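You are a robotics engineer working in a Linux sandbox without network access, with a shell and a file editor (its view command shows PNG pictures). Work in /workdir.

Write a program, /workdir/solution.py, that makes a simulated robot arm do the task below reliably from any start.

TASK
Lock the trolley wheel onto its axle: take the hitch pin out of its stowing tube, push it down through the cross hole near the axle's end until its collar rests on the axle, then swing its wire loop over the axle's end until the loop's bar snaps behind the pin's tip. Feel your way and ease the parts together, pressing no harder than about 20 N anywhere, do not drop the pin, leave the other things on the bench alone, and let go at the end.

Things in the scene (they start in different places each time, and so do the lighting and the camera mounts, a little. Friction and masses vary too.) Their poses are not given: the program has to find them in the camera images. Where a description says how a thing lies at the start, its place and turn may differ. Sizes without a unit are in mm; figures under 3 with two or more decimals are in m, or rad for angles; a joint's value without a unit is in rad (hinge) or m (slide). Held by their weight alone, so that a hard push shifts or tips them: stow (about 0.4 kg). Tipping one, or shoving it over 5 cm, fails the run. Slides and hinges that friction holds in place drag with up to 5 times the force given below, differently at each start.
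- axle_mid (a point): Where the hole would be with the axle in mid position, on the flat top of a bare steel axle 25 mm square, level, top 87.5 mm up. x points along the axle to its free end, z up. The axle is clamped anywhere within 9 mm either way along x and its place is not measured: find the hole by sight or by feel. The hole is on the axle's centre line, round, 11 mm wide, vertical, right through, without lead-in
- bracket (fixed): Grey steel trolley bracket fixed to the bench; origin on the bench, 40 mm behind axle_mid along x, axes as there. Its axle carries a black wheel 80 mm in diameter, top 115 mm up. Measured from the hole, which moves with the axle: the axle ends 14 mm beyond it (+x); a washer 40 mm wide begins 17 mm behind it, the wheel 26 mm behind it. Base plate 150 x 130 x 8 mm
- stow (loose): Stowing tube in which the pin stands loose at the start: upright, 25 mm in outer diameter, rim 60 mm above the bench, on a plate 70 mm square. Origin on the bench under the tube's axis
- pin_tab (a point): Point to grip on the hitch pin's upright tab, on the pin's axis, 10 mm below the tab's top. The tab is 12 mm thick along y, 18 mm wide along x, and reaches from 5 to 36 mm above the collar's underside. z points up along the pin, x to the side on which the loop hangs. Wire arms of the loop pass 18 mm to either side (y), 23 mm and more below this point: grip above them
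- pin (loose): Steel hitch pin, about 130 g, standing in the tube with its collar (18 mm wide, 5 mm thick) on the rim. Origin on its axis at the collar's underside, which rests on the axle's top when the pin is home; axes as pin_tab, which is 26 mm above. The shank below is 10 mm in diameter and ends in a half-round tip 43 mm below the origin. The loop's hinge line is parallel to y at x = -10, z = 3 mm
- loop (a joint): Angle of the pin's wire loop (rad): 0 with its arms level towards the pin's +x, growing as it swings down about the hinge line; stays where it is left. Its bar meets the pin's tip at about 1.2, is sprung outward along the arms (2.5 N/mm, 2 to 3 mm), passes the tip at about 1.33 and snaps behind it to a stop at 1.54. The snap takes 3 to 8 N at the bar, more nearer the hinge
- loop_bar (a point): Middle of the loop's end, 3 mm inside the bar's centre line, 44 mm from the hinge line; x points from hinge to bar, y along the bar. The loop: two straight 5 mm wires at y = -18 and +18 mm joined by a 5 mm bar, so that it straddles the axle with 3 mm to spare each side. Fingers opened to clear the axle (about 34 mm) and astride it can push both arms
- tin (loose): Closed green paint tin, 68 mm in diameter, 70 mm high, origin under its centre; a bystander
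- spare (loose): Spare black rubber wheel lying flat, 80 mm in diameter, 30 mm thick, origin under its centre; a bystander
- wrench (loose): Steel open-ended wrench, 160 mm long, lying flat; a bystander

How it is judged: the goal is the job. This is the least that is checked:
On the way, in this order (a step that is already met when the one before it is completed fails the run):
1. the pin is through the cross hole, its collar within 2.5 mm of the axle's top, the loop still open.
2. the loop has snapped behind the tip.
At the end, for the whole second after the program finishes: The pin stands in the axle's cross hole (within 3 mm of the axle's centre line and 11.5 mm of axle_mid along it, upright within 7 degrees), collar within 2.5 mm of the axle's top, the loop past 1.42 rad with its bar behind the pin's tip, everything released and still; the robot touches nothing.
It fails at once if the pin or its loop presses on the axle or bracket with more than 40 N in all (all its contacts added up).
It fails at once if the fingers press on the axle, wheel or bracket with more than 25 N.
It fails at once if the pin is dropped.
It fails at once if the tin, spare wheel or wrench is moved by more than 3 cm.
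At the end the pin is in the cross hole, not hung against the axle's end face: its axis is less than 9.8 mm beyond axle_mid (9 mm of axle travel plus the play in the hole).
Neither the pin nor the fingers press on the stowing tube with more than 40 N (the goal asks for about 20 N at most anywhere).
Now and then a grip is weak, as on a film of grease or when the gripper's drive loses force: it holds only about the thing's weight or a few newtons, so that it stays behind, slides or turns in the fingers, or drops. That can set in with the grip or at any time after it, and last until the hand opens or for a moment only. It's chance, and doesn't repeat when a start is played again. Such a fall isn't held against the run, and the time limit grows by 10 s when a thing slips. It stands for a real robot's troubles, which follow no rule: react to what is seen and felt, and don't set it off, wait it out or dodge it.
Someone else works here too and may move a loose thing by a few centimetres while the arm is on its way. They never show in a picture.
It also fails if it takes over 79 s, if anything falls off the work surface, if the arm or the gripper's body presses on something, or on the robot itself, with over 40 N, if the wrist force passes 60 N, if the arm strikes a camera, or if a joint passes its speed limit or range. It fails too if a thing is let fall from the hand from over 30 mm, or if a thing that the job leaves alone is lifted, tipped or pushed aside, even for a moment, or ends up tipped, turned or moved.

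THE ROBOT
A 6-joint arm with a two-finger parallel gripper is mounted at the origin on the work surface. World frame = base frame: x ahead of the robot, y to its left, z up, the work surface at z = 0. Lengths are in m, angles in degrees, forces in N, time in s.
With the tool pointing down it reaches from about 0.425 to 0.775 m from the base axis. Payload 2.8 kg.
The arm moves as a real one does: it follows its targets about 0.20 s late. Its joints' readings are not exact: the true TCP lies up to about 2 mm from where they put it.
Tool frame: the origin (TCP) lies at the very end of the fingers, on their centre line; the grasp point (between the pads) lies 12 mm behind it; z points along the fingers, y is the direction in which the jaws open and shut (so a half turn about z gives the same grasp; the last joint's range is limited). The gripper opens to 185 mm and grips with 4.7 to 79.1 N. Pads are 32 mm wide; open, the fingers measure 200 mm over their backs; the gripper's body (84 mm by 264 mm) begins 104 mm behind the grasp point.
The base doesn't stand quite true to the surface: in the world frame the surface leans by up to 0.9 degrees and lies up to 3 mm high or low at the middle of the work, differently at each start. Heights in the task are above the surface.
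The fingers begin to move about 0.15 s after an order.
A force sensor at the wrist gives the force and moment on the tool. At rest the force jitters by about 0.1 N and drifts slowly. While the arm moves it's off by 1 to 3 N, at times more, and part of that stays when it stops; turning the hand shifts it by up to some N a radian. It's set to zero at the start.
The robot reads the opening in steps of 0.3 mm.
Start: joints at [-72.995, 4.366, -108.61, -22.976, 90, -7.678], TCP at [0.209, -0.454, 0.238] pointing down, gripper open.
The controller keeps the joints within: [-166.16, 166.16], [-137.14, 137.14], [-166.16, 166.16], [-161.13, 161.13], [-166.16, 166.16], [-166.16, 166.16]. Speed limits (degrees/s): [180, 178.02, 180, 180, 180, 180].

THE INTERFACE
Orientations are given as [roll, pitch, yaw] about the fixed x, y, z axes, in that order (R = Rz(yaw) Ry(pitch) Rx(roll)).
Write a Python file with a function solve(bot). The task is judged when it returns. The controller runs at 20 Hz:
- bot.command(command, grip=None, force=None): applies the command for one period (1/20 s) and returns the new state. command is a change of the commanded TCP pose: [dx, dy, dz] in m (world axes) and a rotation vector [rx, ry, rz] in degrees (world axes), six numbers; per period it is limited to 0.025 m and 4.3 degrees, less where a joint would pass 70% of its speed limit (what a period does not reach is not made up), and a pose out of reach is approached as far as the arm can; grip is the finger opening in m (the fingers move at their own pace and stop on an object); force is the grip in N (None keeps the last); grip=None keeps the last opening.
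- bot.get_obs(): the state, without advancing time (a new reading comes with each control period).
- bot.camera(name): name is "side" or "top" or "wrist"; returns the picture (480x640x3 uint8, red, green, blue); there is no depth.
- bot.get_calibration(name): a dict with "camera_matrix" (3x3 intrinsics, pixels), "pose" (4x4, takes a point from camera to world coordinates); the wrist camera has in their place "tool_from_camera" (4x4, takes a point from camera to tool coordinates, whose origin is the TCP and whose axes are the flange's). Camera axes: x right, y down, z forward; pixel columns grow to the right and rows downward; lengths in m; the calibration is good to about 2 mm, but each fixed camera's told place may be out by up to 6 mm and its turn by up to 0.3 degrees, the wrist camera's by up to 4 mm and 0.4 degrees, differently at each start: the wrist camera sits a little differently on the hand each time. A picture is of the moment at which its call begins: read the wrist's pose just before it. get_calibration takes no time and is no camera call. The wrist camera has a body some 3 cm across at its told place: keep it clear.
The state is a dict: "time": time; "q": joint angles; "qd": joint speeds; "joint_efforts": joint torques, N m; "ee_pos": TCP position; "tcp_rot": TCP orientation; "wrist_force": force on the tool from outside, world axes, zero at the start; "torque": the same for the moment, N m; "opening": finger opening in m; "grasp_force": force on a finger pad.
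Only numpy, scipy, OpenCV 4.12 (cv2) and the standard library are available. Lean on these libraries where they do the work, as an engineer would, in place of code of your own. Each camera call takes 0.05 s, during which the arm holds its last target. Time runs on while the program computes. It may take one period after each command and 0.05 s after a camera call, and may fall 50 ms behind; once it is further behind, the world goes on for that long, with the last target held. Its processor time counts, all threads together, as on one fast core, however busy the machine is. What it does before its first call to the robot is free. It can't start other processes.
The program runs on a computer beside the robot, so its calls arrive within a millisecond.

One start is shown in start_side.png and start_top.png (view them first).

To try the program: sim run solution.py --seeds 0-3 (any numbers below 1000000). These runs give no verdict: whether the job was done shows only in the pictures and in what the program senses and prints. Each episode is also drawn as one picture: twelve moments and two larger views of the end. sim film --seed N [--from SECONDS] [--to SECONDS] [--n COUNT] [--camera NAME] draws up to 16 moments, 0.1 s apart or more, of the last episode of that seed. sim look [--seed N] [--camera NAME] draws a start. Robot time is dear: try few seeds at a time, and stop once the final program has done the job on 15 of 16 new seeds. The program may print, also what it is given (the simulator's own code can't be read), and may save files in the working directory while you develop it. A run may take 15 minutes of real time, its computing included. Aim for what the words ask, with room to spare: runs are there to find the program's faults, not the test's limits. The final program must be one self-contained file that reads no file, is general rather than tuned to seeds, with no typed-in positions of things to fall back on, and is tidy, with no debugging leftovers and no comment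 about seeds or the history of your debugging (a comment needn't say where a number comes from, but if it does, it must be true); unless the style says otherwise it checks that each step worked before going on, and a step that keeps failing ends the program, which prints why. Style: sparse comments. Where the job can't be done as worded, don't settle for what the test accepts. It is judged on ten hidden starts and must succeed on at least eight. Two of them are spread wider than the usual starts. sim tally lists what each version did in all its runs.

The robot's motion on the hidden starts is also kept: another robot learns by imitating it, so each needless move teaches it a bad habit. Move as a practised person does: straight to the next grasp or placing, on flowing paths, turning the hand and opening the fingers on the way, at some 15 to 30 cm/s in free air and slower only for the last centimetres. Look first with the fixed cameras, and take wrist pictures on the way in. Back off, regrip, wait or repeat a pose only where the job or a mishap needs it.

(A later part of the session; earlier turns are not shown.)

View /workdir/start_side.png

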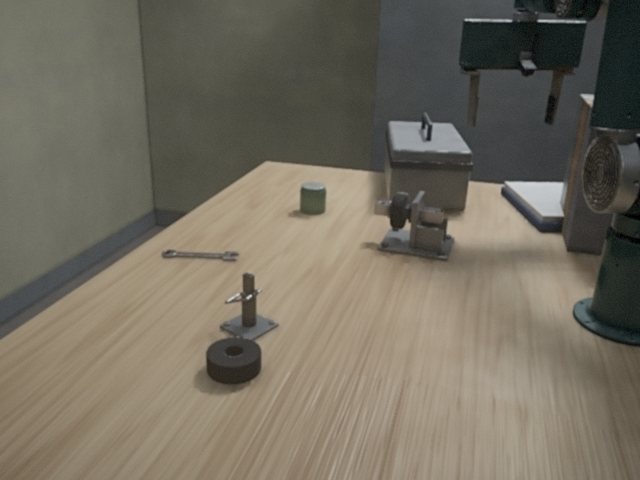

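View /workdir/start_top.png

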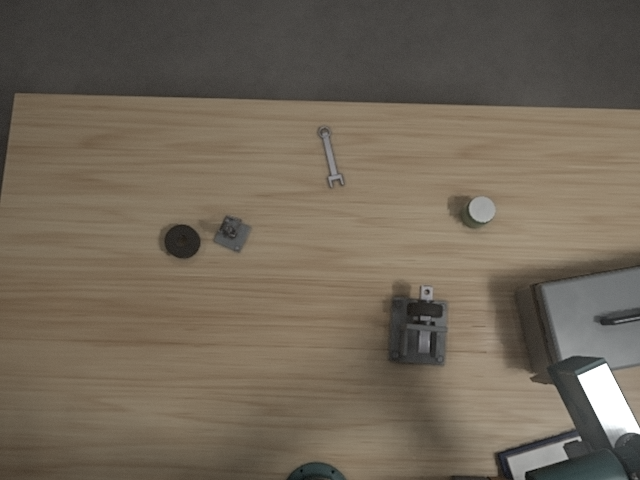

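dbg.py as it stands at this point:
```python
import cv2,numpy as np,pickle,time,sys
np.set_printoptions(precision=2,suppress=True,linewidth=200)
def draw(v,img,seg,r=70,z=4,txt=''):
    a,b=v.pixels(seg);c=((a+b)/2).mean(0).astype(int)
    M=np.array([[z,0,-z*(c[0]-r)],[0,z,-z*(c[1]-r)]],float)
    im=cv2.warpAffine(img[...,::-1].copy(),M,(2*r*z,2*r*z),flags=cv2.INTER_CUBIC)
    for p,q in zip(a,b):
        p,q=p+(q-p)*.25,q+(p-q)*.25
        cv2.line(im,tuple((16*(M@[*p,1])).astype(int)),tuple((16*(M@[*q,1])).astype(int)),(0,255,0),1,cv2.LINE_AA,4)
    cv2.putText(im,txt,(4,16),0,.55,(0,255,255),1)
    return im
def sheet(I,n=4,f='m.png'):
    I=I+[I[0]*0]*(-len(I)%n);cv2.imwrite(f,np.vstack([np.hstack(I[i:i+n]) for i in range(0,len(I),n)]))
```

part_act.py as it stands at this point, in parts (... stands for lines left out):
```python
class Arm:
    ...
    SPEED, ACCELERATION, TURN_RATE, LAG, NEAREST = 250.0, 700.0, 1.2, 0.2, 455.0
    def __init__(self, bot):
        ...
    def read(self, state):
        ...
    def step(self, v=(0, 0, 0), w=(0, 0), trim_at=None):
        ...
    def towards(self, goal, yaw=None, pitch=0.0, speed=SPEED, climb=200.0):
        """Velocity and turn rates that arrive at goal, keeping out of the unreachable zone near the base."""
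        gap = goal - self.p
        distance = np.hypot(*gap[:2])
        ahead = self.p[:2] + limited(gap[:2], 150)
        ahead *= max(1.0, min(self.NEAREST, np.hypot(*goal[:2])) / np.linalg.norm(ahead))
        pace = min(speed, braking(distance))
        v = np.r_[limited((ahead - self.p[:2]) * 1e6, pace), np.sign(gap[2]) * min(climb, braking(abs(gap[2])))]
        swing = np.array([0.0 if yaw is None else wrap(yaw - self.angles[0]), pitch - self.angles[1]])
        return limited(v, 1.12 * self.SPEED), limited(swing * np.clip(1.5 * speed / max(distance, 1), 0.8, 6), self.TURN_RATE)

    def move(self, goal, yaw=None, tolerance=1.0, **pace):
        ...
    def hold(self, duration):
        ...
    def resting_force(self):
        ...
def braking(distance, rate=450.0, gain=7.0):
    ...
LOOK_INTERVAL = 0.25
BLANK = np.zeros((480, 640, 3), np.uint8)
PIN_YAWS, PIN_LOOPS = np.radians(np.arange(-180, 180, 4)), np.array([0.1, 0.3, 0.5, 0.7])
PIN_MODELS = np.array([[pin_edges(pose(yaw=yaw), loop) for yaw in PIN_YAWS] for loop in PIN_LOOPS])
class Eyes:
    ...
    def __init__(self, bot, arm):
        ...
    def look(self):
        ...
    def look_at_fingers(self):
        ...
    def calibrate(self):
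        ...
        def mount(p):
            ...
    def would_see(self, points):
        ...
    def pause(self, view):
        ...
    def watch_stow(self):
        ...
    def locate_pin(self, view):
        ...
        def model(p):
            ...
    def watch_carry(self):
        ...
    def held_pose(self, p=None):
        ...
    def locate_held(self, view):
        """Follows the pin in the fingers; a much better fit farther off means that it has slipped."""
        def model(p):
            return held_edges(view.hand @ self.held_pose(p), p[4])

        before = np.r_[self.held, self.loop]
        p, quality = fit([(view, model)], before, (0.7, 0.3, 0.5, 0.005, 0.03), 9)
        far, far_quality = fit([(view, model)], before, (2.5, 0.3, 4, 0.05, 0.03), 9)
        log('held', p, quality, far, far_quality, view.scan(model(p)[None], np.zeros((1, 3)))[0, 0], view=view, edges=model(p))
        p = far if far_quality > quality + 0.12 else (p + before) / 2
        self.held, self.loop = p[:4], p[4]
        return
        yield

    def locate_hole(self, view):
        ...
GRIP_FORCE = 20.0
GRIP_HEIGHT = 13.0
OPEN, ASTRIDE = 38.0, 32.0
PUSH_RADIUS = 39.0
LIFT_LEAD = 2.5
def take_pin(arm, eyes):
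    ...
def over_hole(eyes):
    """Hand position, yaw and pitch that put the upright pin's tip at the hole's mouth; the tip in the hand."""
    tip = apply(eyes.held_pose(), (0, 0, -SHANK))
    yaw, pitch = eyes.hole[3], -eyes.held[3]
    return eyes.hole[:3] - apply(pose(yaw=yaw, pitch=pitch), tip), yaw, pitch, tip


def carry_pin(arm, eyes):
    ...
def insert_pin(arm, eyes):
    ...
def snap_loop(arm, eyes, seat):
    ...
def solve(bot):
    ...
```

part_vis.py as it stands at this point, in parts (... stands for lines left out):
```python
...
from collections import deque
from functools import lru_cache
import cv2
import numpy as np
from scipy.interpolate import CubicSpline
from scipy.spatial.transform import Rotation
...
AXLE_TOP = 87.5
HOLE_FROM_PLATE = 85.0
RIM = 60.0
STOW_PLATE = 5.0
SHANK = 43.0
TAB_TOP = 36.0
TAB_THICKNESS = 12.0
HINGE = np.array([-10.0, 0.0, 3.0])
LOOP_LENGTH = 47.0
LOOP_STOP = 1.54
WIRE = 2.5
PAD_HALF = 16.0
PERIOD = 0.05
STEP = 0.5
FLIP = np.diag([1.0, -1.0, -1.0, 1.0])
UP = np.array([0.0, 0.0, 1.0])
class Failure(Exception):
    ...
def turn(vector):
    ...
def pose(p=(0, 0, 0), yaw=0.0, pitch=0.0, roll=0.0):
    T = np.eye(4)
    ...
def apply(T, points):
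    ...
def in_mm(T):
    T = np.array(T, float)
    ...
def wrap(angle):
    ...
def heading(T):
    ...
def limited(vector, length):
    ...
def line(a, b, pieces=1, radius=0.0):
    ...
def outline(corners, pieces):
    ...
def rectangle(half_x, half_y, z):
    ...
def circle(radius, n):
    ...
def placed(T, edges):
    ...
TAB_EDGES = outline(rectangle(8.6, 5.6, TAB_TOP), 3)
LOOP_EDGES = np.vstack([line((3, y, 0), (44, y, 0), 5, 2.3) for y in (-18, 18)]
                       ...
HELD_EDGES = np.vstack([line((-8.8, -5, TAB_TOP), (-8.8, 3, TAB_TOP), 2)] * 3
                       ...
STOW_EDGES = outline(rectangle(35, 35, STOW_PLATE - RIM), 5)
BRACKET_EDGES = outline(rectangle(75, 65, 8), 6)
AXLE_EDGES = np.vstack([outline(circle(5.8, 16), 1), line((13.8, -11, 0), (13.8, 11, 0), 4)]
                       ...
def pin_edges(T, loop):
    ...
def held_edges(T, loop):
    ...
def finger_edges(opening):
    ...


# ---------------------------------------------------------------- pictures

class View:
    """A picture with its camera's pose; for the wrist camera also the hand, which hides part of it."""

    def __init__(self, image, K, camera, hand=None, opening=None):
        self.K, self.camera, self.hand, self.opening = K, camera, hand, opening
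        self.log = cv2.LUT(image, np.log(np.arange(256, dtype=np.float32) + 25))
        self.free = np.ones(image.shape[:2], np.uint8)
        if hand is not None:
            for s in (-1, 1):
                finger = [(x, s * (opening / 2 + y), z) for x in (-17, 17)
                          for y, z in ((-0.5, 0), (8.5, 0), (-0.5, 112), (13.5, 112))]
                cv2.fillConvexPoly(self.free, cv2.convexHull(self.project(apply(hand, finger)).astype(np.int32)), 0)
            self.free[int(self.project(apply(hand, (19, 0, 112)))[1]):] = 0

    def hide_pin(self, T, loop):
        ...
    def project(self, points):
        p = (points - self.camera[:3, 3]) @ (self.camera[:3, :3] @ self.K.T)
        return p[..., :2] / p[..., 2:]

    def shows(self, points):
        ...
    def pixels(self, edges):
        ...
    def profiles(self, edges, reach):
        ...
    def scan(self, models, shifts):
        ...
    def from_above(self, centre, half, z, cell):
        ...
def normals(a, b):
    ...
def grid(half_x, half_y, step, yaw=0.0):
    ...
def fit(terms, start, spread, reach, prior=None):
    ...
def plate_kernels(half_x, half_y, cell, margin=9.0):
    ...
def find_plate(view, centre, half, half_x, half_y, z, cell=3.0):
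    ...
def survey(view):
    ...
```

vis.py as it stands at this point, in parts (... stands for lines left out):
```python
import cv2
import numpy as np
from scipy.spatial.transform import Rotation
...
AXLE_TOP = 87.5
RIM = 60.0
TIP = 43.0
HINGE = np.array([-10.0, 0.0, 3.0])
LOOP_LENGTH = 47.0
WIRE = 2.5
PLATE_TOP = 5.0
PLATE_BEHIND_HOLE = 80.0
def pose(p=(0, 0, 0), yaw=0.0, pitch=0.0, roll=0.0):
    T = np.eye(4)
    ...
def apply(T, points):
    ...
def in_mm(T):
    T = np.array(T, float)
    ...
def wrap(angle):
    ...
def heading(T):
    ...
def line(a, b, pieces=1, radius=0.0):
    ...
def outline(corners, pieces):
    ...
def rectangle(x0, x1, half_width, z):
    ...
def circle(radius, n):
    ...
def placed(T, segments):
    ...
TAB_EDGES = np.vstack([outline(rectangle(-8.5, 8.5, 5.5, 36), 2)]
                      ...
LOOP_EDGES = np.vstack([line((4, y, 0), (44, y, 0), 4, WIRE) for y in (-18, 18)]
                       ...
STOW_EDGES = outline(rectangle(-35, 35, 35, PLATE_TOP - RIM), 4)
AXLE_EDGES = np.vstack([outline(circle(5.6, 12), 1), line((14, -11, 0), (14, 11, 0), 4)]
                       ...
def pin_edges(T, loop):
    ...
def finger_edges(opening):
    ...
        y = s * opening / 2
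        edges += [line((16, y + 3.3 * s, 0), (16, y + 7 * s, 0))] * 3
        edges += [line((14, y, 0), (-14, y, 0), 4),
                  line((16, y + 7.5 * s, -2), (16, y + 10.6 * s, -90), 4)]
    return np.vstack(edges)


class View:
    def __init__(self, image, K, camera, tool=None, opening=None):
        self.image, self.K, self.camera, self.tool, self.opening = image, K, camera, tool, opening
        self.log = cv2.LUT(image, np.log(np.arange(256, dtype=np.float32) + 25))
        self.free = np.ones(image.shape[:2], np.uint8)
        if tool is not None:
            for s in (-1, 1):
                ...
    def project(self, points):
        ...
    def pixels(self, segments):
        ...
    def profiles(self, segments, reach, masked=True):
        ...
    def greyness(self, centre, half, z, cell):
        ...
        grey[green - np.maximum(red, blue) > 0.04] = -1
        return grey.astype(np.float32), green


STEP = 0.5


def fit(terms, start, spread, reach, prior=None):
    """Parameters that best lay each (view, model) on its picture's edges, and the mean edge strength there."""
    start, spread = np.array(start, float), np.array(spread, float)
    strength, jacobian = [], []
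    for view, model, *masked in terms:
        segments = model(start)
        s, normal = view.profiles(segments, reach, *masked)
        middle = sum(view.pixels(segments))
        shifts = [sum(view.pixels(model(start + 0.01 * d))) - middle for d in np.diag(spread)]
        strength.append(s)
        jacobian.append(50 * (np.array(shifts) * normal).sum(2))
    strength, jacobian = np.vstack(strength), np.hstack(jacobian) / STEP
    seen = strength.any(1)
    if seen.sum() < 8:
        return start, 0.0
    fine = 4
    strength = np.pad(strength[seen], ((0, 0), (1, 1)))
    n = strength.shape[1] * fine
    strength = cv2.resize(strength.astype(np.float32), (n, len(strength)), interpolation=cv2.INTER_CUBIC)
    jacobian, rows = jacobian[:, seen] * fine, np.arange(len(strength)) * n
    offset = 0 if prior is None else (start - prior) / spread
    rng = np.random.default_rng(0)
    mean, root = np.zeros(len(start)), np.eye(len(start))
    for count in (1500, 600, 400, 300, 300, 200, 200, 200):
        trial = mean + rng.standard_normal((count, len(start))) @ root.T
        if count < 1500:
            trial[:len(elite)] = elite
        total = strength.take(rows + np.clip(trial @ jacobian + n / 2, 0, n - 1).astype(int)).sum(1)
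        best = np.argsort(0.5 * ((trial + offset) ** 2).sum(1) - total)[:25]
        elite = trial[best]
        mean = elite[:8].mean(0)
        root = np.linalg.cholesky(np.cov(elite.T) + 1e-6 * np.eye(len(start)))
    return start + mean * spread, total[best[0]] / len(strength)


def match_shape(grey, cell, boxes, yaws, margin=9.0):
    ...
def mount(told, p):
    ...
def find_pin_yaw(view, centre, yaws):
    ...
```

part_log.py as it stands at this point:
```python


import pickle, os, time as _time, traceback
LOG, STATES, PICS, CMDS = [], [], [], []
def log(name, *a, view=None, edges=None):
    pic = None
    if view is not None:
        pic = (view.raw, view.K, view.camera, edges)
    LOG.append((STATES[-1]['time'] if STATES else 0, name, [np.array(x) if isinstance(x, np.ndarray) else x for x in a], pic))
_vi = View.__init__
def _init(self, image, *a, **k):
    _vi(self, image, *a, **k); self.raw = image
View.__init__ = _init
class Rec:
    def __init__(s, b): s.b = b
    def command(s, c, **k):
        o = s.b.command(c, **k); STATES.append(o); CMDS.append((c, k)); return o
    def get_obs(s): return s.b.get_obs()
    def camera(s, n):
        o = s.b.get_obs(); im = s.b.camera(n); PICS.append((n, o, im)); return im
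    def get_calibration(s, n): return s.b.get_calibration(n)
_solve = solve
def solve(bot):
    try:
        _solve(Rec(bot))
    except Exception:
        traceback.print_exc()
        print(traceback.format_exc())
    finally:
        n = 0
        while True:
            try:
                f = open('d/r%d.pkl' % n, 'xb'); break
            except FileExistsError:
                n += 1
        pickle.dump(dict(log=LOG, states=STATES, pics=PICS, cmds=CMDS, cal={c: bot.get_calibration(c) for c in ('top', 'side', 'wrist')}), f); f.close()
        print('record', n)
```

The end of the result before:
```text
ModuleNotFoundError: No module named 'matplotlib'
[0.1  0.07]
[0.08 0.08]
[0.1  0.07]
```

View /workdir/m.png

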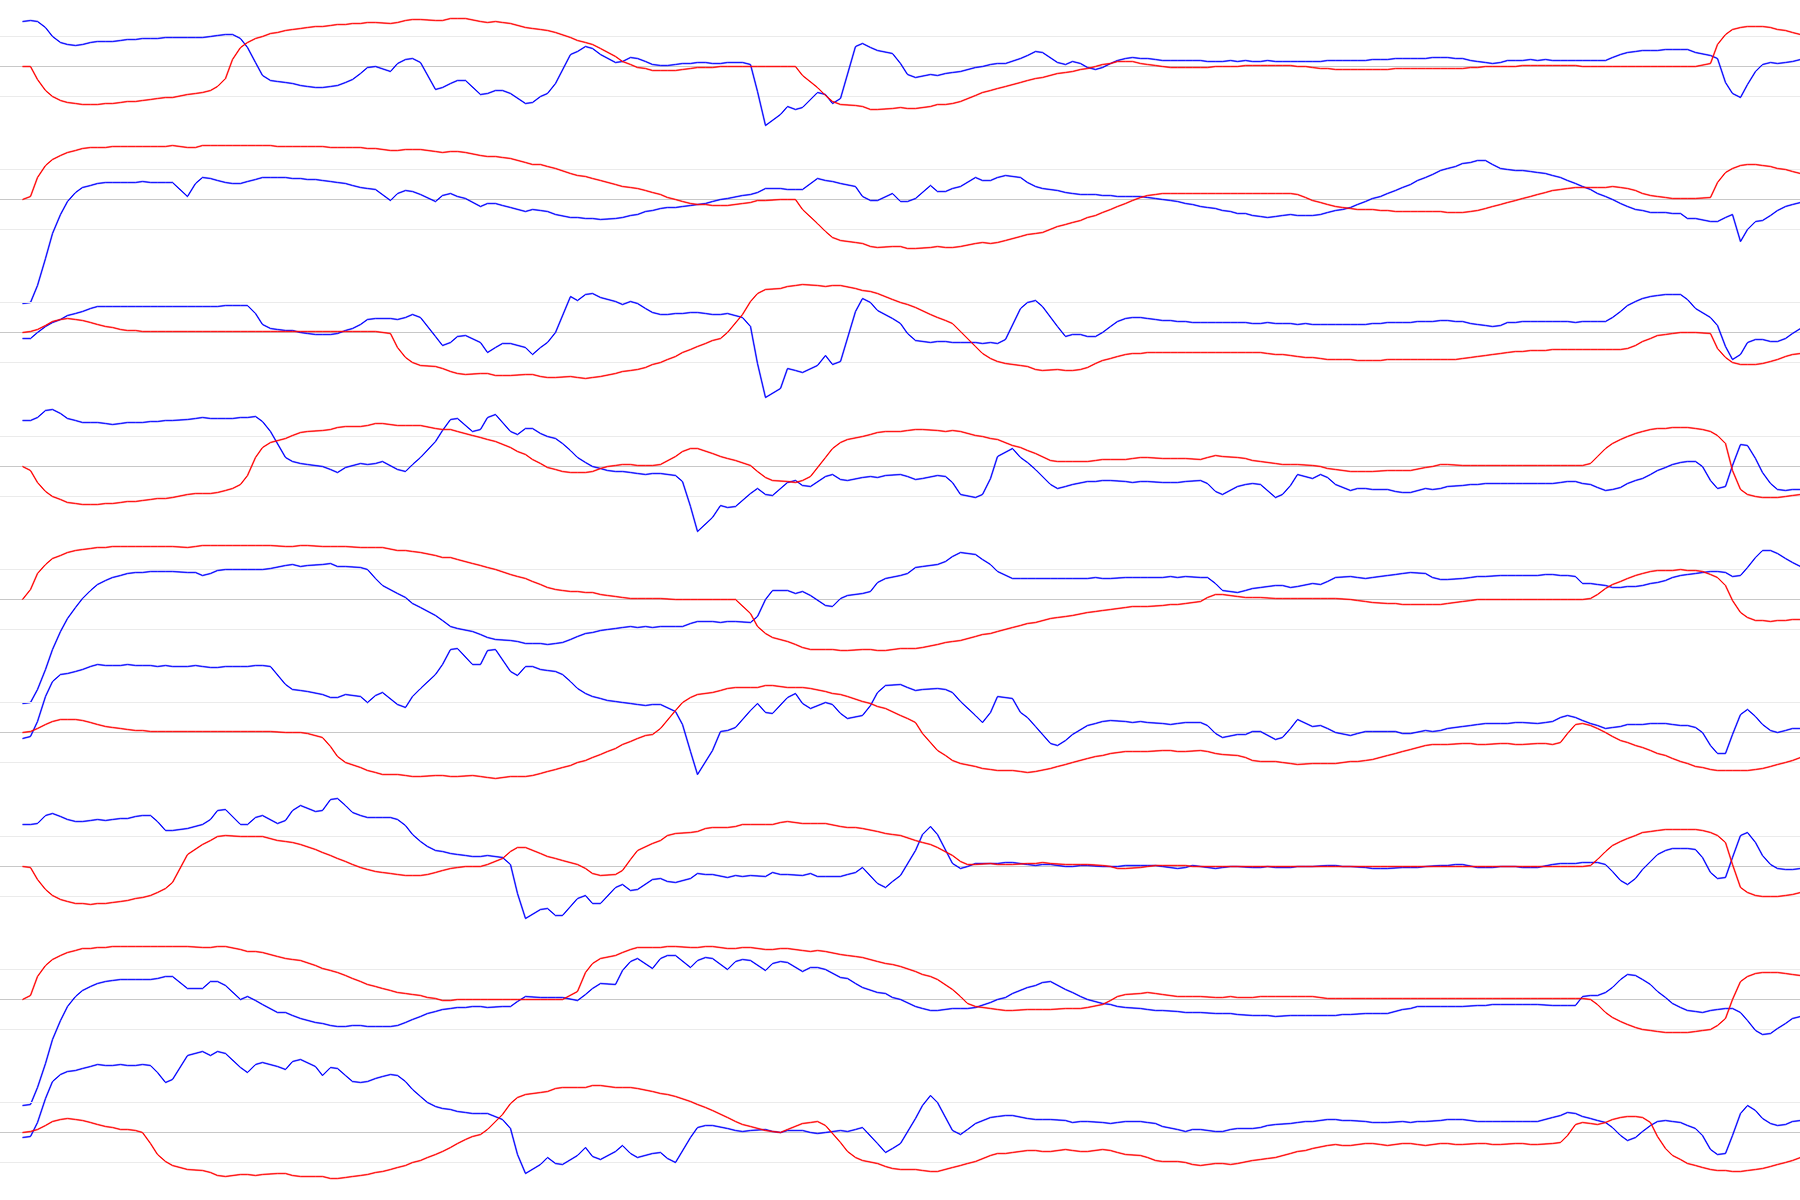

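```bash
cd /workdir; cat > t3.py <<'E'
from dbg import *
from part_vis import *
Y=np.radians(np.arange(-180,180,6))
M=np.array([pin_edges(pose(yaw=y),.42) for y in Y])
D=pickle.load(open('d/s1_0.pkl','rb'))
K=D['top_cal']['camera_matrix'];T=in_mm(D['top_cal']['pose'])
O=[]
for im in [cv2.imread('pics/look_%d.png'%i)[...,::-1].copy() for i in range(4,16)]+[cv2.imread('start_top.png')[...,::-1].copy()]:
    v=View(im,K,T);h,s=survey(v)
    s,_=fit([(v,lambda p:placed(pose((p[0],p[1],60),p[2]),STOW_EDGES))],s[[0,1,3]],(2,2,.06),4);c=np.r_[s[:2],60]
    sc=v.scan(M+np.r_[c,c,0],grid(2,2,1)).max(1);k=sc.argmax()
    print(np.degrees(Y[k]),sc[k],sc[abs(Y-Y[k])>.4].max(),np.degrees(s[2]))
    O.append(draw(v,im,(M[k]+np.r_[c,c,0])[12:],25,8))
sheet(O,5)
E
python3 t3.py
```

View /workdir/m.png

```text
-42.0 0.5528455007643926 0.3109228724525088 -28.31938152949206
-42.0 0.37771161397298175 0.32501054945446195 -22.035866170597025
-59.99999999999999 0.2977605774289086 0.2878219513666062 -45.13690105532978
-18.0 0.5142892201741537 0.32089737483433317 -15.015706618461406
-48.00000000000001 0.4055818376087007 0.31373802820841473 -38.726767245126375
72.0 0.36502563385736375 0.35903848920549664 -0.2768179725258291
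-12.000000000000002 0.5851990836007255 0.3403827122279576 1.995748939420745
59.99999999999999 0.3990355446225121 0.3816277640206473 -28.837025631891713
-6.000000000000001 0.4703670229230608 0.2961169651576451 28.442535482711953
12.000000000000002 0.4383544013613746 0.2891300746372768 -0.3842354535770318
156.0 0.3452680451529367 0.2862678709484282 -46.68813255404434
-29.999999999999996 0.479945319039481 0.3815858931768508 -7.182366256463899
-18.0 0.5615386962890625 0.268470945812407 -26.50304537226637
```

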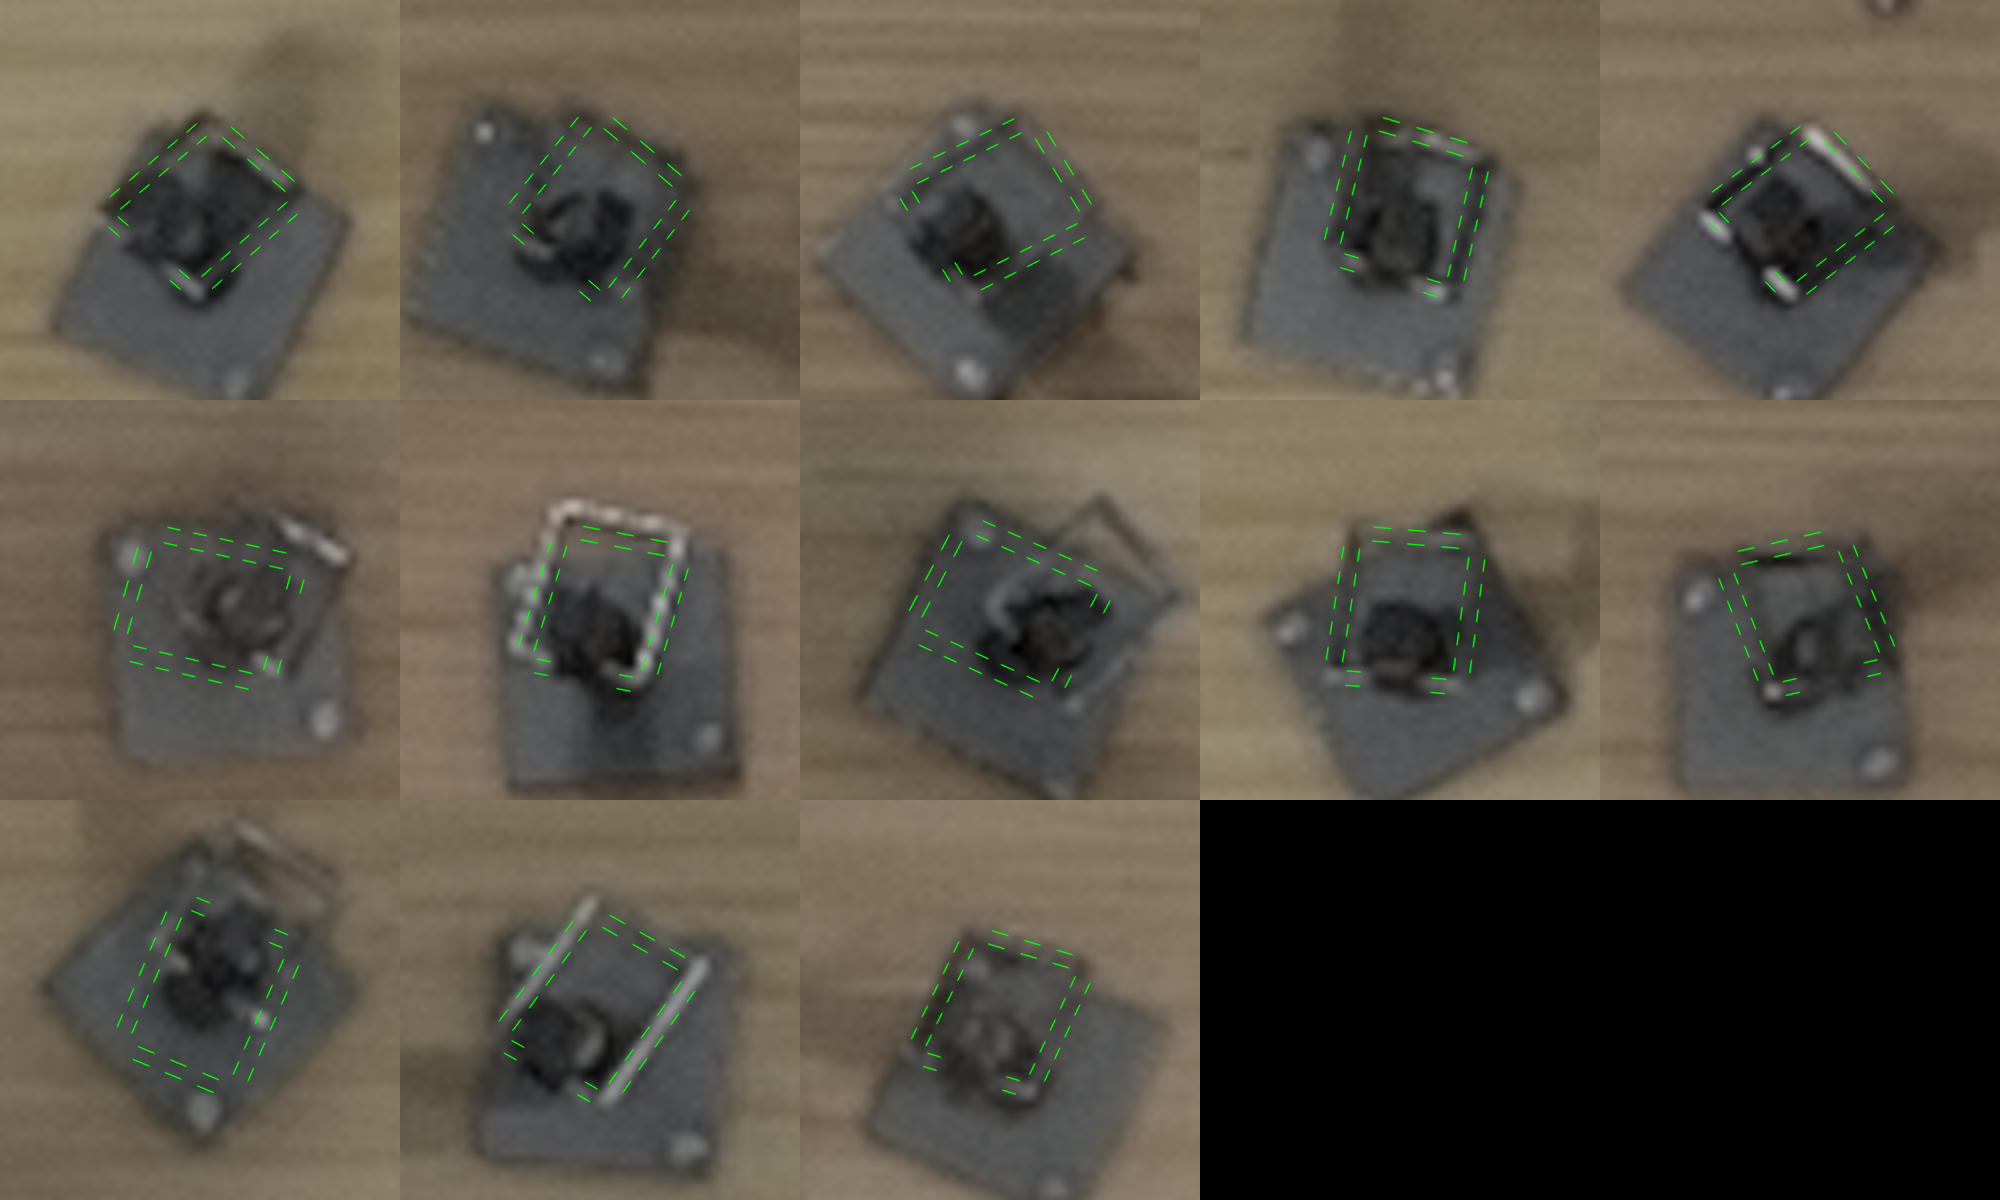

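```bash
cd /workdir; cat > part_act.py <<'E'


# ---------------------------------------------------------------- the arm

GRIP_FORCE = 20.0
SPEED, ACCELERATION, TURN_RATE = 240.0, 700.0, 1.2
NEAREST_REACH = 455.0
DELAY, SMOOTHING = 0.1, 0.07


def braking(distance, rate=450.0, gain=7.0):
    return np.sqrt(2 * rate * distance + (rate / gain) ** 2) - rate / gain


class Arm:
    """Follows a smooth reference (p, yaw, pitch) and gives each period's spare time to the generator `job`."""

    def __init__(self, bot):
        self.bot = bot
        self.read(bot.get_obs())
        self.p, self.angles = self.hand[:3, 3].copy(), np.array([heading(self.hand), 0.0])
        self.v, self.w, self.trim = np.zeros(3), np.zeros(2), np.zeros(3)
        self.sent, self.sent_time = pose(self.p, *self.angles), self.time
        self.history = deque([(self.time, self.sent.copy())], 16)
        self.forces = deque([self.force], 6)
        self.opening_target, self.job = self.opening, None

    def read(self, state):
        self.time, self.force = state["time"], np.array(state["wrist_force"])
        self.opening, self.grasp_force = 1000 * state["opening"], state["grasp_force"]
        tool = pose(1000 * np.array(state["ee_pos"]))
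        tool[:3, :3] = Rotation.from_euler("xyz", state["tcp_rot"], degrees=True).as_matrix()
        self.hand = tool @ FLIP

    def expected(self):
        """Where a frictionless arm with the same lag would be by now."""
        times, poses = (np.array(x) for x in zip(*self.history))
        x = np.maximum(self.time - times[1:] - DELAY, 0) / SMOOTHING
        return poses[0] + np.tensordot(1 - (1 + x) * np.exp(-x), np.diff(poses, axis=0), 1)

    def step(self, v=(0, 0, 0), w=(0, 0), trim_at=None):
        """One period at velocity v and turn rates w; trim_at is a point of the hand to keep from drifting sideways."""
        self.read(self.bot.get_obs())
        dt = np.clip(self.time - self.sent_time, PERIOD, 2 * PERIOD)
        self.v = self.v + limited(v - self.v, ACCELERATION * dt)
        self.w = self.w + limited(w - self.w, 4.0 * dt)
        self.p, self.angles = self.p + self.v * dt, self.angles + self.w * dt
        self.history.append((self.time, pose(self.p, *self.angles)))
        if trim_at is not None and np.hypot(*self.v[:2]) < 90:
            error = (apply(self.expected(), trim_at) - apply(self.hand, trim_at)) * (1, 1, 0)
            self.trim = limited(self.trim + 3.0 * dt * limited(error, 1.5), 4.0)
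        target = pose(self.p + self.trim, *self.angles)
        move = limited(target[:3, 3] - self.sent[:3, 3], 24.5)
        spin = limited(cv2.Rodrigues(target[:3, :3] @ self.sent[:3, :3].T)[0].ravel(), np.radians(4.2))
        self.sent[:3, 3] += move
        self.sent[:3, :3] = turn(spin) @ self.sent[:3, :3]
        self.sent_time = self.time
        self.read(self.bot.command([*move / 1000, *np.degrees(spin)], self.opening_target / 1000, GRIP_FORCE))
        self.forces.append(self.force)
        if self.job:
            next(self.job, None)

    def towards(self, goal, yaw=None, pitch=0.0, speed=SPEED, climb=160.0):
        """Velocity and turn rates that arrive at goal, keeping out of the unreachable zone near the base."""
        gap = goal - self.p
        distance = np.hypot(*gap[:2])
        ahead = self.p[:2] + limited(gap[:2], 150)
        ahead *= max(1.0, min(NEAREST_REACH, np.hypot(*goal[:2])) / np.linalg.norm(ahead))
        v = np.r_[limited(100 * (ahead - self.p[:2]), min(speed, braking(distance))),
                  np.sign(gap[2]) * min(climb, braking(abs(gap[2])))]
        swing = np.array([0.0 if yaw is None else wrap(yaw) - self.angles[0], pitch - self.angles[1]])
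        return limited(v, 280), limited(swing * np.clip(1.5 * speed / max(distance, 1), 0.8, 6), TURN_RATE)

    def move(self, goal, yaw=None, tolerance=1.0, **pace):
        while np.linalg.norm(goal - self.p) > tolerance:
            self.step(*self.towards(goal, yaw, **pace))

    def wait(self, duration, until=lambda: False):
        end = self.time + duration
        while self.time < end and not until():
            self.step()
        return until()

    def recent_force(self):
        return np.median(self.forces, 0)


# ---------------------------------------------------------------- tracking with the wrist camera

LOOK_INTERVAL = 0.25
PIN_YAWS, PIN_LOOPS = np.radians(np.arange(-180, 180, 4)), np.array([0.05, 0.25, 0.45, 0.65])
PIN_MODELS = np.array([[pin_edges(pose(yaw=yaw), loop) for yaw in PIN_YAWS] for loop in PIN_LOOPS])


class Eyes:
    """Estimates of stow, pin and hole (x, y, z, yaw) and of the held pin in the hand (x, y, z, pitch).

    The generators do about one period's worth of computing between yields, so that the arm moves on.
    """

    def __init__(self, bot, arm):
        self.bot, self.arm = bot, arm
        top, wrist = bot.get_calibration("top"), bot.get_calibration("wrist")
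        self.K = np.array(wrist["camera_matrix"])
        self.told = self.mount = FLIP @ in_mm(wrist["tool_from_camera"])
        self.open_fingers = self.look_at_fingers()
        self.hole, self.stow = survey(View(bot.camera("top"), np.array(top["camera_matrix"]), in_mm(top["pose"])))
        self.pin, self.held, self.loop = None, None, None
        self.pin_views, self.hole_views = [], []

    def look(self):
        arm = self.arm
        arm.read(self.bot.get_obs())
        return View(self.bot.camera("wrist"), self.K, arm.hand @ self.mount, arm.hand, arm.opening, arm.time)

    def look_at_fingers(self):
        self.arm.read(self.bot.get_obs())
        return View(self.bot.camera("wrist"), self.K, self.told, opening=self.arm.opening)

    def pause(self, view):
        while self.arm.time < view.time + LOOK_INTERVAL - 1e-6:
            yield

    def calibrate(self):
        """Finds how the camera really sits on the hand from the fingers, seen wide open and nearly shut."""
        def mount(p):
            return pose(p[:3]) @ self.told @ pose(yaw=p[3])

        while abs(self.arm.opening - self.arm.opening_target) > 1.5:
            yield
        terms = [(view, lambda p, e=finger_edges(view.opening): placed(self.told @ np.linalg.inv(mount(p)), e))
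                 for view in (self.open_fingers, self.look_at_fingers())]
        p, quality = fit(terms, np.zeros(4), (2.5, 2.5, 2.5, 0.004), 15)
        log('cal', p, quality)
        self.mount = mount(p)
        yield

    def watch_stow(self):
        if self.mount is self.told:
            yield from self.calibrate()
        misses = 0
        while True:
            uv = project(self.K, self.arm.hand @ self.mount, self.stow[:3])
            if 30 < uv[0] < 610 and 30 < uv[1] < 370:
                view = self.look()
                found = yield from self.locate_pin(view, 111 if misses < 4 else 180)
                misses = 0 if found else misses + 1
                yield from self.pause(view)
            else:
                yield

    def locate_pin(self, view, search):
        score, x, y, yaw = find_plate(view, self.stow, search, 35, 35, self.stow[2] - RIM + STOW_PLATE)
        if score < 0.45:
            log('noplate', score)
            return False
        stow, _ = fit([(view, lambda p: placed(pose(p[:3], p[3]), STOW_EDGES))],
                      (x, y, self.stow[2], yaw), (2, 2, 1, 0.05), 7)
        yield
        scores = view.scan((PIN_MODELS + np.r_[stow[:3], stow[:3], 0]).reshape(-1, *PIN_MODELS.shape[2:]),
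                           grid(1, 1, 1)).max(1).reshape(PIN_MODELS.shape[:2])
        i, j = np.unravel_index(scores.argmax(), scores.shape)
        log('stow', score, stow, scores.max(), PIN_YAWS[j], PIN_LOOPS[i])
        if scores.max() < 0.45:
            return False
        if self.pin_views and (np.hypot(*(stow - self.stow)[:2]) > 4 or abs(wrap(PIN_YAWS[j] - self.pin[3])) > 0.2):
            self.pin_views = []
        yield

        def model(p):
            return np.vstack([pin_edges(pose(p[:3], p[3]), p[4]),
                              placed(pose(p[:3] + (p[6], p[7], 0), p[5]), STOW_EDGES)])

        self.pin_views = self.pin_views[-3:] + [view]
        p, quality = fit([(v, model) for v in self.pin_views], (*stow[:3], PIN_YAWS[j], PIN_LOOPS[i], stow[3], 0, 0),
                         (1, 1, 2, 0.04, 0.08, 0.015, 0.3, 0.3), 6)
        log('pin', p, quality, view=view, edges=model(p))
        self.pin, self.loop, self.stow = p[:4], p[4], np.r_[p[:2] + p[6:], p[2], p[5]]
        return True

    def held_pose(self, p=None):
        x, y, z, pitch = self.held if p is None else p[:4]
        return pose((x, y, z), pitch=pitch)

    def watch_carry(self):
        while True:
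            view = self.look()
            self.locate_held(view)
            view.hide_pin(view.hand @ self.held_pose(), self.loop)
            yield
            yield from self.locate_hole(view)
            yield from self.pause(view)

    def locate_held(self, view):
        """Follows the pin in the fingers; a much better fit farther off means that it has slipped."""
        def model(p):
            return held_edges(view.hand @ self.held_pose(p), p[4])

        before = np.r_[self.held, self.loop]
        p, quality = fit([(view, model)], before, (0.6, 0.3, 0.4, 0.003, 0.03), 10)
        far, far_quality = fit([(view, model)], before, (2.5, 0.3, 4, 0.05, 0.03), 10)
        log('held', p, quality, far, far_quality, view.scan(model(p)[None], np.zeros((1, 3)))[0, 0], view=view, edges=model(p))
        p = far if far_quality > quality + 0.17 else (p + before) / 2
        self.held, self.loop = p[:4], p[4]

    def locate_hole(self, view):
        edges = placed(pose(self.hole[:3], self.hole[3]), AXLE_EDGES)
        known = len(self.hole_views) > 1
        if view.shows(edges[:, :3]) < (0.65 if known else 0.75):
            return
        shifts = grid(3, 3, 0.5) if known else grid(26, 18, 0.8, self.hole[3])
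        scores = view.scan(edges[None], shifts)[0]
        shift = shifts[scores.argmax()]
        log('holescan', view.shows(edges[:, :3]), scores.max(), shift)
        if scores.max() < (0.5 if known else 0.6):
            return
        yield
        views = self.hole_views if np.linalg.norm(shift) < 4.5 else []
        self.hole_views = views[:2] + views[2:][-2:] + [view]
        start = self.hole + np.r_[shift, 0]
        self.hole, quality = fit([(v, lambda p: placed(pose(p[:3], p[3]), AXLE_EDGES)) for v in self.hole_views],
                                 start, (1.2, 1.2, 3, 0.015), 6)
        log('hole', self.hole, quality, view=view, edges=placed(pose(self.hole[:3], self.hole[3]), AXLE_EDGES))


# ---------------------------------------------------------------- the job

GRIP_HEIGHT = 13.0
OPEN, ASTRIDE = 38.0, 32.0
LIFT_LEAD = 2.5
PUSH_RADIUS = 39.0
TRIES = 4


def holds_pin(arm):
    return arm.opening > TAB_THICKNESS - 3


def grip(arm):
    arm.opening_target = 0.0
    return arm.wait(1.5, lambda: abs(arm.opening - TAB_THICKNESS) < 1.5 and arm.grasp_force > 0.5 * GRIP_FORCE)


def take_pin(arm, eyes):
    """Flies to the tube, steering by the wrist pictures, and grips the tab."""
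    arm.opening_target, arm.job, eyes.pin_views = OPEN, eyes.watch_stow(), []
    deadline = arm.time + 8
    while arm.time < deadline:
        x, y, z, yaw = eyes.pin if eyes.pin is not None else (*eyes.stow[:3], 0.0)
        sure = len(eyes.pin_views) > 1 and arm.time < eyes.pin_views[-1].time + 0.8
        miss = np.hypot(x - arm.p[0], y - arm.p[1]) + 40 * abs(wrap(yaw - arm.angles[0]))
        if sure and miss < 4 and arm.p[2] < z + TAB_TOP - 8:
            arm.job = None
        height = np.interp(miss, (4, 8, 30, 200), (GRIP_HEIGHT, 50, 90, 180))
        if arm.job and not sure:
            height = max(height, 75)
        if not arm.job and miss < 1 and arm.hand[2, 3] < z + GRIP_HEIGHT + 5:
            break
        if arm.hand[2, 3] < z + TAB_TOP + 5 and arm.force[2] - arm.recent_force()[2] > 8:
            log('bump')
            arm.move(arm.p + 60 * UP, tolerance=10)
            return False
        v, w = arm.towards(np.array([x, y, z + height]), yaw)
        arm.step(v, w if eyes.pin is not None else limited(w, 0.3), trim_at=(0, 0, 0))
    else:
        raise Failure("the pin is not to be seen in its tube")
    log('close')
    if not grip(arm) and abs(arm.opening - TAB_THICKNESS) > 1.5:
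        return False
    inside = apply(np.linalg.inv(arm.hand), eyes.pin[:3])
    log('gripped', inside, arm.opening, arm.grasp_force)
    eyes.held = np.array([inside[0], 0, inside[2], 0])
    if not eyes.hole_views:
        eyes.hole[2] = z - RIM + AXLE_TOP
    return True


def over_hole(eyes):
    """Hand position, yaw and pitch that put the upright pin's tip at the hole's mouth; the tip in the hand."""
    tip = apply(eyes.held_pose(), (0, 0, -SHANK))
    yaw, pitch = eyes.hole[3], -eyes.held[3]
    return eyes.hole[:3] - apply(pose(yaw=yaw, pitch=pitch), tip), yaw, pitch, tip


def lift_pin(arm, eyes):
    """Draws the pin out of the tube, leaning outwards because joint friction pulls a rising hand in."""
    arm.job = eyes.watch_carry()
    start = arm.p + np.r_[limited(arm.p[:2], LIFT_LEAD), 0]
    while holds_pin(arm) and (left := eyes.stow[2] + 10 + SHANK - eyes.held[2] - arm.p[2]) > 0:
        arm.step(np.r_[8 * (start - arm.p)[:2], np.interp(left, (20, 50), (150, 70))])
    return holds_pin(arm)


def carry_pin(arm, eyes):
    """Brings the tip over the hole, steering by the wrist pictures."""
    arm.job = arm.job or eyes.watch_carry()
    deadline = arm.time + 8
    while holds_pin(arm):
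        goal, yaw, pitch, tip = over_hole(eyes)
        miss = np.hypot(*(goal - arm.p)[:2]) + 40 * abs(wrap(yaw - arm.angles[0]))
        height = np.interp(miss, (1.5, 4, 20, 50), (0, 18, 42, 52))
        if len(eyes.hole_views) < 2:
            height = max(height, 55)
        if miss < 3 and arm.p[2] < goal[2] + 10:
            return True
        if arm.time > deadline:
            raise Failure("the cross hole is not to be seen")
        arm.step(*arm.towards(goal + height * UP, yaw, pitch), trim_at=tip)
    return False


def insert_pin(arm, eyes):
    """Lowers the pin, giving way to side forces, until the collar is felt. Returns the seated pin's pose."""
    log('insert')
    goal, yaw, pitch, tip = over_hole(eyes)
    zero, touched = arm.recent_force(), False
    deepest, progress_time = -np.inf, arm.time
    while holds_pin(arm) and arm.time < progress_time + 2:
        if arm.job:
            goal, yaw, pitch, tip = over_hole(eyes)
        depth = eyes.hole[2] - apply(arm.hand, tip)[2]
        if depth > deepest + 0.7:
            deepest, progress_time = depth, arm.time
        if depth > -12:
            arm.job = None
        if depth < -3 and not touched:
            zero = arm.recent_force()
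        force = arm.force - zero
        log('ins', depth, goal[2] - arm.p[2], force, (apply(arm.hand, tip) - eyes.hole[:3])[:2], arm.p + arm.trim - arm.hand[:3, 3])
        if depth > SHANK - 5 and force[2] > 4 or depth > SHANK + 10:
            seat = apply(arm.hand, eyes.held[:3])
            log('seat', depth, (apply(arm.hand, tip) - eyes.hole[:3])[:2], eyes.held)
            seat[2] = max(seat[2], eyes.hole[2] - 3)
            return pose(seat, yaw)
        touched |= depth > 8 or np.linalg.norm(force) > (1.5 if depth > -3 else 4)
        v, w = arm.towards(goal, yaw, pitch)
        if touched:
            v[:2] = limited(force[:2] - limited(force[:2], 0.8 if depth < 8 else 3.0), 5)
        pace = np.interp(goal[2] - arm.p[2], (-10, -3, 5, 13, 32, 41), (40, 11, 11, 50, 50, 5.5))
        v[2] = -pace * np.clip(1 - force[2] / 7, -0.5, 1)
        arm.step(v, w, trim_at=None if touched else tip)
    return None


def snap_loop(arm, eyes, seat):
    """Lets go and swings the loop with the fingers' rear edges, astride the axle, until its stop is felt."""
    heel = np.array([-PAD_HALF, 0, 0])
    arm.opening_target = ASTRIDE
    arm.step(25 * UP)
    arm.wait(1.0, lambda: arm.opening > TAB_THICKNESS + 2)
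    angles = np.arange(0.3, LOOP_STOP + 0.25, 0.1)
    arc = [HINGE + apply(pose(pitch=a), (PUSH_RADIUS, 0, WIRE)) for a in angles]
    points = np.vstack([arm.p, apply(seat, np.array([(2, 0, 15), (19, 0, 8), *arc]) - heel)])
    knots = np.r_[0, np.cumsum(np.linalg.norm(np.diff(points, axis=0), axis=1))]
    path = CubicSpline(knots, points)
    s, zero, drag, snap, stopped = 0.0, arm.force, 0.0, 0.0, False
    while s < knots[-1] and not stopped:
        x, y, z = apply(np.linalg.inv(seat), apply(arm.hand, heel)) - HINGE
        angle = np.arctan2(-z, x) + np.arcsin(WIRE / max(np.hypot(x, z), WIRE))
        if angle < -0.2:
            zero = arm.recent_force()
        force = (arm.force - zero) @ seat[:3, :3]
        if angle < 1.15:
            drag = (arm.recent_force() - zero) @ seat[:3, 0]
        elif angle < 1.45:
            snap = max(snap, force[0] - drag)
        log('loop', np.interp(s, knots[3:], angles), angle, force, np.array([x, y, z]))
        if angle > -0.2 and np.linalg.norm(force) > 17:
            break
        stopped = angle > 1.49 and force[0] > drag + 3
        speed = np.interp(np.interp(s, knots[3:], angles), (0.7, 1.15, 1.4, 1.52), (85, 16, 16, 8))
        s += PERIOD * min(speed, 20 + 6 * s)
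        arm.step((path(s) - arm.p) / PERIOD, (0, -2 * arm.angles[1]), trim_at=heel)
    log('snap', angle, drag, snap, stopped)
    arm.move(arm.p + apply(pose(yaw=heading(seat)), (14, 0, 4)), tolerance=7)
    arm.move(apply(seat, (24, 0, 55)), tolerance=2)
    return stopped


def seat_pin(arm, eyes):
    for _ in range(TRIES):
        if take_pin(arm, eyes) and lift_pin(arm, eyes):
            for _ in range(TRIES):
                if not carry_pin(arm, eyes):
                    break
                seat = insert_pin(arm, eyes)
                if seat is not None:
                    return seat
                if not holds_pin(arm):
                    break
                log('blocked')
                arm.move(over_hole(eyes)[0] + 45 * UP, tolerance=10, speed=5, climb=80)
            else:
                raise Failure("the pin does not go into the hole")
        log('lost', arm.opening)
    raise Failure("the pin keeps slipping out of the fingers")


def solve(bot):
    arm = Arm(bot)
    try:
        eyes = Eyes(bot, arm)
        log('survey', eyes.hole, eyes.stow)
        seat = seat_pin(arm, eyes)
        if not snap_loop(arm, eyes, seat):
            raise Failure("the loop did not reach its stop")
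    except Failure as reason:
        print("Stopped:", reason)
    arm.job = None
    arm.wait(0.3)
    eyes.look()


plate_kernels(35, 35, 3.0)
plate_kernels(75, 65, 4.0)
E
python3 - <<'E'
s=open('part_vis.py').read()
s=s.replace("""hand=None, opening=None):
        self.K, self.camera, self.hand, self.opening = K, camera, hand, opening""","""hand=None, opening=None, time=None):
        self.K, self.camera, self.hand, self.opening, self.time = K, camera, hand, opening, time""")
s=s.replace("""        p = (points - self.camera[:3, 3]) @ (self.camera[:3, :3] @ self.K.T)
        return p[..., :2] / p[..., 2:]
""","""        return project(self.K, self.camera, points)
""")
s=s.replace("""class View:""","""def project(K, camera, points):
    p = (points - camera[:3, 3]) @ (camera[:3, :3] @ K.T)
    return p[..., :2] / p[..., 2:]


class View:""")
s=s.replace("reach, prior=None):","reach):").replace("    offset = 0 if prior is None else (start - prior) / spread\n","").replace("((trial + offset) ** 2)","(trial ** 2)")
open('part_vis.py','w').write(s)
s=open('part_log.py').read()
s=s.replace("""    def command(s, c, **k):
        o = s.b.command(c, **k); STATES.append(o); CMDS.append((c, k)); return o""","""    def command(s, c, *k):
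        o = s.b.command(c, *k); STATES.append(o); CMDS.append((c, k)); return o""")
s=s.replace("        print('record', n)","""        print('record', n)
        np.set_printoptions(precision=2, suppress=True, linewidth=200)
        ent = [l for l in LOG if l[1] == 'ins' and l[2][0] > 0][:1]
        last = {l[1]: l for l in LOG if l[1] in ('pin', 'hole')}
        for t, n, a, _ in sorted([l for l in LOG if l[1] not in ('survey', 'close', 'insert', 'ins', 'loop', 'held', 'hole', 'holescan', 'stow', 'pin')] + ent + list(last.values()), key=lambda l: l[0]):
            print('%.2f' % t, n, *[('%.2f' % x if isinstance(x, (float, np.floating)) else x) for x in a])
        print('min scores', {k: round(float(min([l[2][i] for l in LOG if l[1] == k] or [0])), 2) for k, i in (('stow', 2), ('holescan', 1), ('held', 4))}, 'slipgain', round(max([l[2][3] - l[2][1] for l in LOG if l[1] == 'held'] or [0]), 2), 'views', sum(l[1] == 'hole' for l in LOG))""")
open('part_log.py','w').write(s)
E
cat part_vis.py part_act.py part_log.py > dev.py; sim run dev.py --seeds 4-9
```

```text
seed 4: ran (15.25 s)
  peaks (forces smoothed over 0.04 s; joint_speed as a share of its limit): {'wrist_N': 11.84, 'joint_speed': 0.26}
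  printed:
    record 5
    1.15 cal [ 0.06 -0.08  1.1   0.  ] 1.79
    2.40 pin [ 465.65 -145.27   62.27   -0.32    0.42   -0.24   -0.46   -0.04] 0.70
    3.40 gripped [  0.54   0.19 -14.56] 11.86 20.00
    5.85 hole [713.68 118.71  87.13  -0.43] 0.89
    7.05 ins 0.54 3.54 [-0.07  0.12  0.27] [-0.37  0.16] [-0.04  0.46 -2.99]
    9.25 seat 43.50 [0.4  0.11] [  0.32   0.09 -14.58   0.  ]
    12.45 snap 1.60 1.04 10.72 True
    min scores {'stow': 0.62, 'holescan': 0.75, 'held': 0.54} slipgain 0.08 views 4
seed 5: ran (16.1 s)
  peaks (forces smoothed over 0.04 s; joint_speed as a share of its limit): {'wrist_N': 12.25, 'joint_speed': 0.33}
  printed:
    record 6
    1.15 cal [-2.03  1.01 -0.42 -0.  ] 1.44
    3.35 pin [601.49  43.19  56.5   -0.75   0.38  -0.66  -0.04   0.34] 0.64
    4.35 gripped [  0.16   0.46 -14.55] 11.86 19.93
    6.80 hole [ 506.64 -232.66   81.64   -0.19] 1.14
    7.70 ins 0.04 3.05 [ 0.09 -0.07 -0.04] [ 0.09 -0.11] [-0.22  0.53 -3.01]
    10.10 seat 44.06 [-0.24  0.02] [ -1.15   0.14 -14.52   0.  ]
    13.30 snap 1.58 1.14 4.47 True
    min scores {'stow': 0.68, 'holescan': 0.78, 'held': 0.53} slipgain 0.1 views 3
seed 6: ran (15.1 s)
  peaks (forces smoothed over 0.04 s; joint_speed as a share of its limit): {'wrist_N': 9.36, 'joint_speed': 0.18}
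  printed:
    record 4
    1.15 cal [ 1.54  1.18 -4.74 -0.  ] 1.68
    2.65 pin [ 526.98 -149.95   60.73   -0.5     0.5     0.09   -0.4     0.  ] 0.68
    3.55 gripped [  0.75   0.36 -14.66] 11.86 19.99
    6.00 hole [559.99 130.74  88.87  -0.13] 1.07
    6.85 ins 0.20 3.18 [0.23 0.1  0.22] [-0.07  0.23] [-0.16  0.47 -2.98]
    9.05 seat 43.20 [0.2  0.28] [  0.27   0.26 -14.52  -0.  ]
    12.30 snap 1.60 1.08 3.05 True
    min scores {'stow': 0.62, 'holescan': 0.88, 'held': 0.53} slipgain 0.08 views 5
seed 7: ran (16.4 s)
  peaks (forces smoothed over 0.04 s; joint_speed as a share of its limit): {'wrist_N': 12.47, 'joint_speed': 0.2}
  printed:
    record 7
    1.15 cal [ 1.3  -1.12 -3.19  0.  ] 1.54
    3.65 pin [535.23 169.21  61.52  -0.18   0.28   0.12   0.42   0.5 ] 0.57
    4.65 gripped [ -0.19   0.22 -14.64] 11.86 19.90
    7.60 hole [ 420.99 -197.51   82.63   -0.27] 0.73
    8.45 ins 0.26 3.24 [0.18 0.05 0.07] [ 0.18 -0.2 ] [-0.3   0.68 -2.98]
    10.35 seat 41.87 [0.29 0.  ] [  1.03   0.21 -14.69   0.  ]
    13.60 snap 1.59 2.41 3.94 True
    min scores {'stow': 0.72, 'holescan': 0.62, 'held': 0.61} slipgain 0.06 views 5
seed 8: ran (15.25 s)
  peaks (forces smoothed over 0.04 s; joint_speed as a share of its limit): {'wrist_N': 9.68, 'joint_speed': 0.2}
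  printed:
    record 8
    1.15 cal [ 2.07 -1.16 -2.82 -0.  ] 1.62
    2.40 pin [ 491.55 -236.95   57.36   -0.82    0.14   -0.46    0.04   -0.08] 0.66
    3.20 gripped [  0.08   0.22 -14.82] 11.86 20.00
    5.90 hole [450.29 159.52  85.57   0.28] 0.93
    7.00 ins 0.46 3.46 [-0.02  0.24  0.14] [-0.21  0.27] [-0.08  0.44 -3.  ]
    9.25 seat 43.83 [ 0.22 -0.24] [ -0.2    0.12 -14.61   0.  ]
    12.45 snap 1.57 0.29 4.32 True
    min scores {'stow': 0.72, 'holescan': 0.86, 'held': 0.58} slipgain 0.14 views 5
seed 9: ran (16.35 s)
  peaks (forces smoothed over 0.04 s; joint_speed as a share of its limit): {'wrist_N': 10.69, 'joint_speed': 0.3}
  printed:
    record 9
    1.15 cal [ 0.95  1.81 -2.7  -0.  ] 1.41
    3.45 pin [461.4   91.91  59.01  -0.12   0.53   0.49  -0.34  -0.37] 0.55
    4.25 gripped [ -0.22   0.18 -14.67] 11.86 19.96
    6.45 hole [585.83 -23.11  88.7    0.28] 0.86
    7.50 ins 0.46 3.37 [-0.18  0.04  0.02] [-0.37  1.5 ] [ 0.05  0.26 -2.92]
    10.20 seat 45.76 [-0.07 -0.74] [ -0.86   0.02 -14.43   0.  ]
    13.50 snap 1.61 1.76 4.32 True
    min scores {'stow': 0.58, 'holescan': 0.5, 'held': 0.53} slipgain 0.13 views 3
seed 4 drawn, picture: /workdir/pics/film_12_4.png
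seed 5 drawn, picture: /workdir/pics/film_12_5.png
seed 6 drawn, picture: /workdir/pics/film_12_6.png
seed 7 drawn, picture: /workdir/pics/film_12_7.png
seed 8 drawn, picture: /workdir/pics/film_12_8.png
seed 9 drawn, picture: /workdir/pics/film_12_9.png
6 run
```

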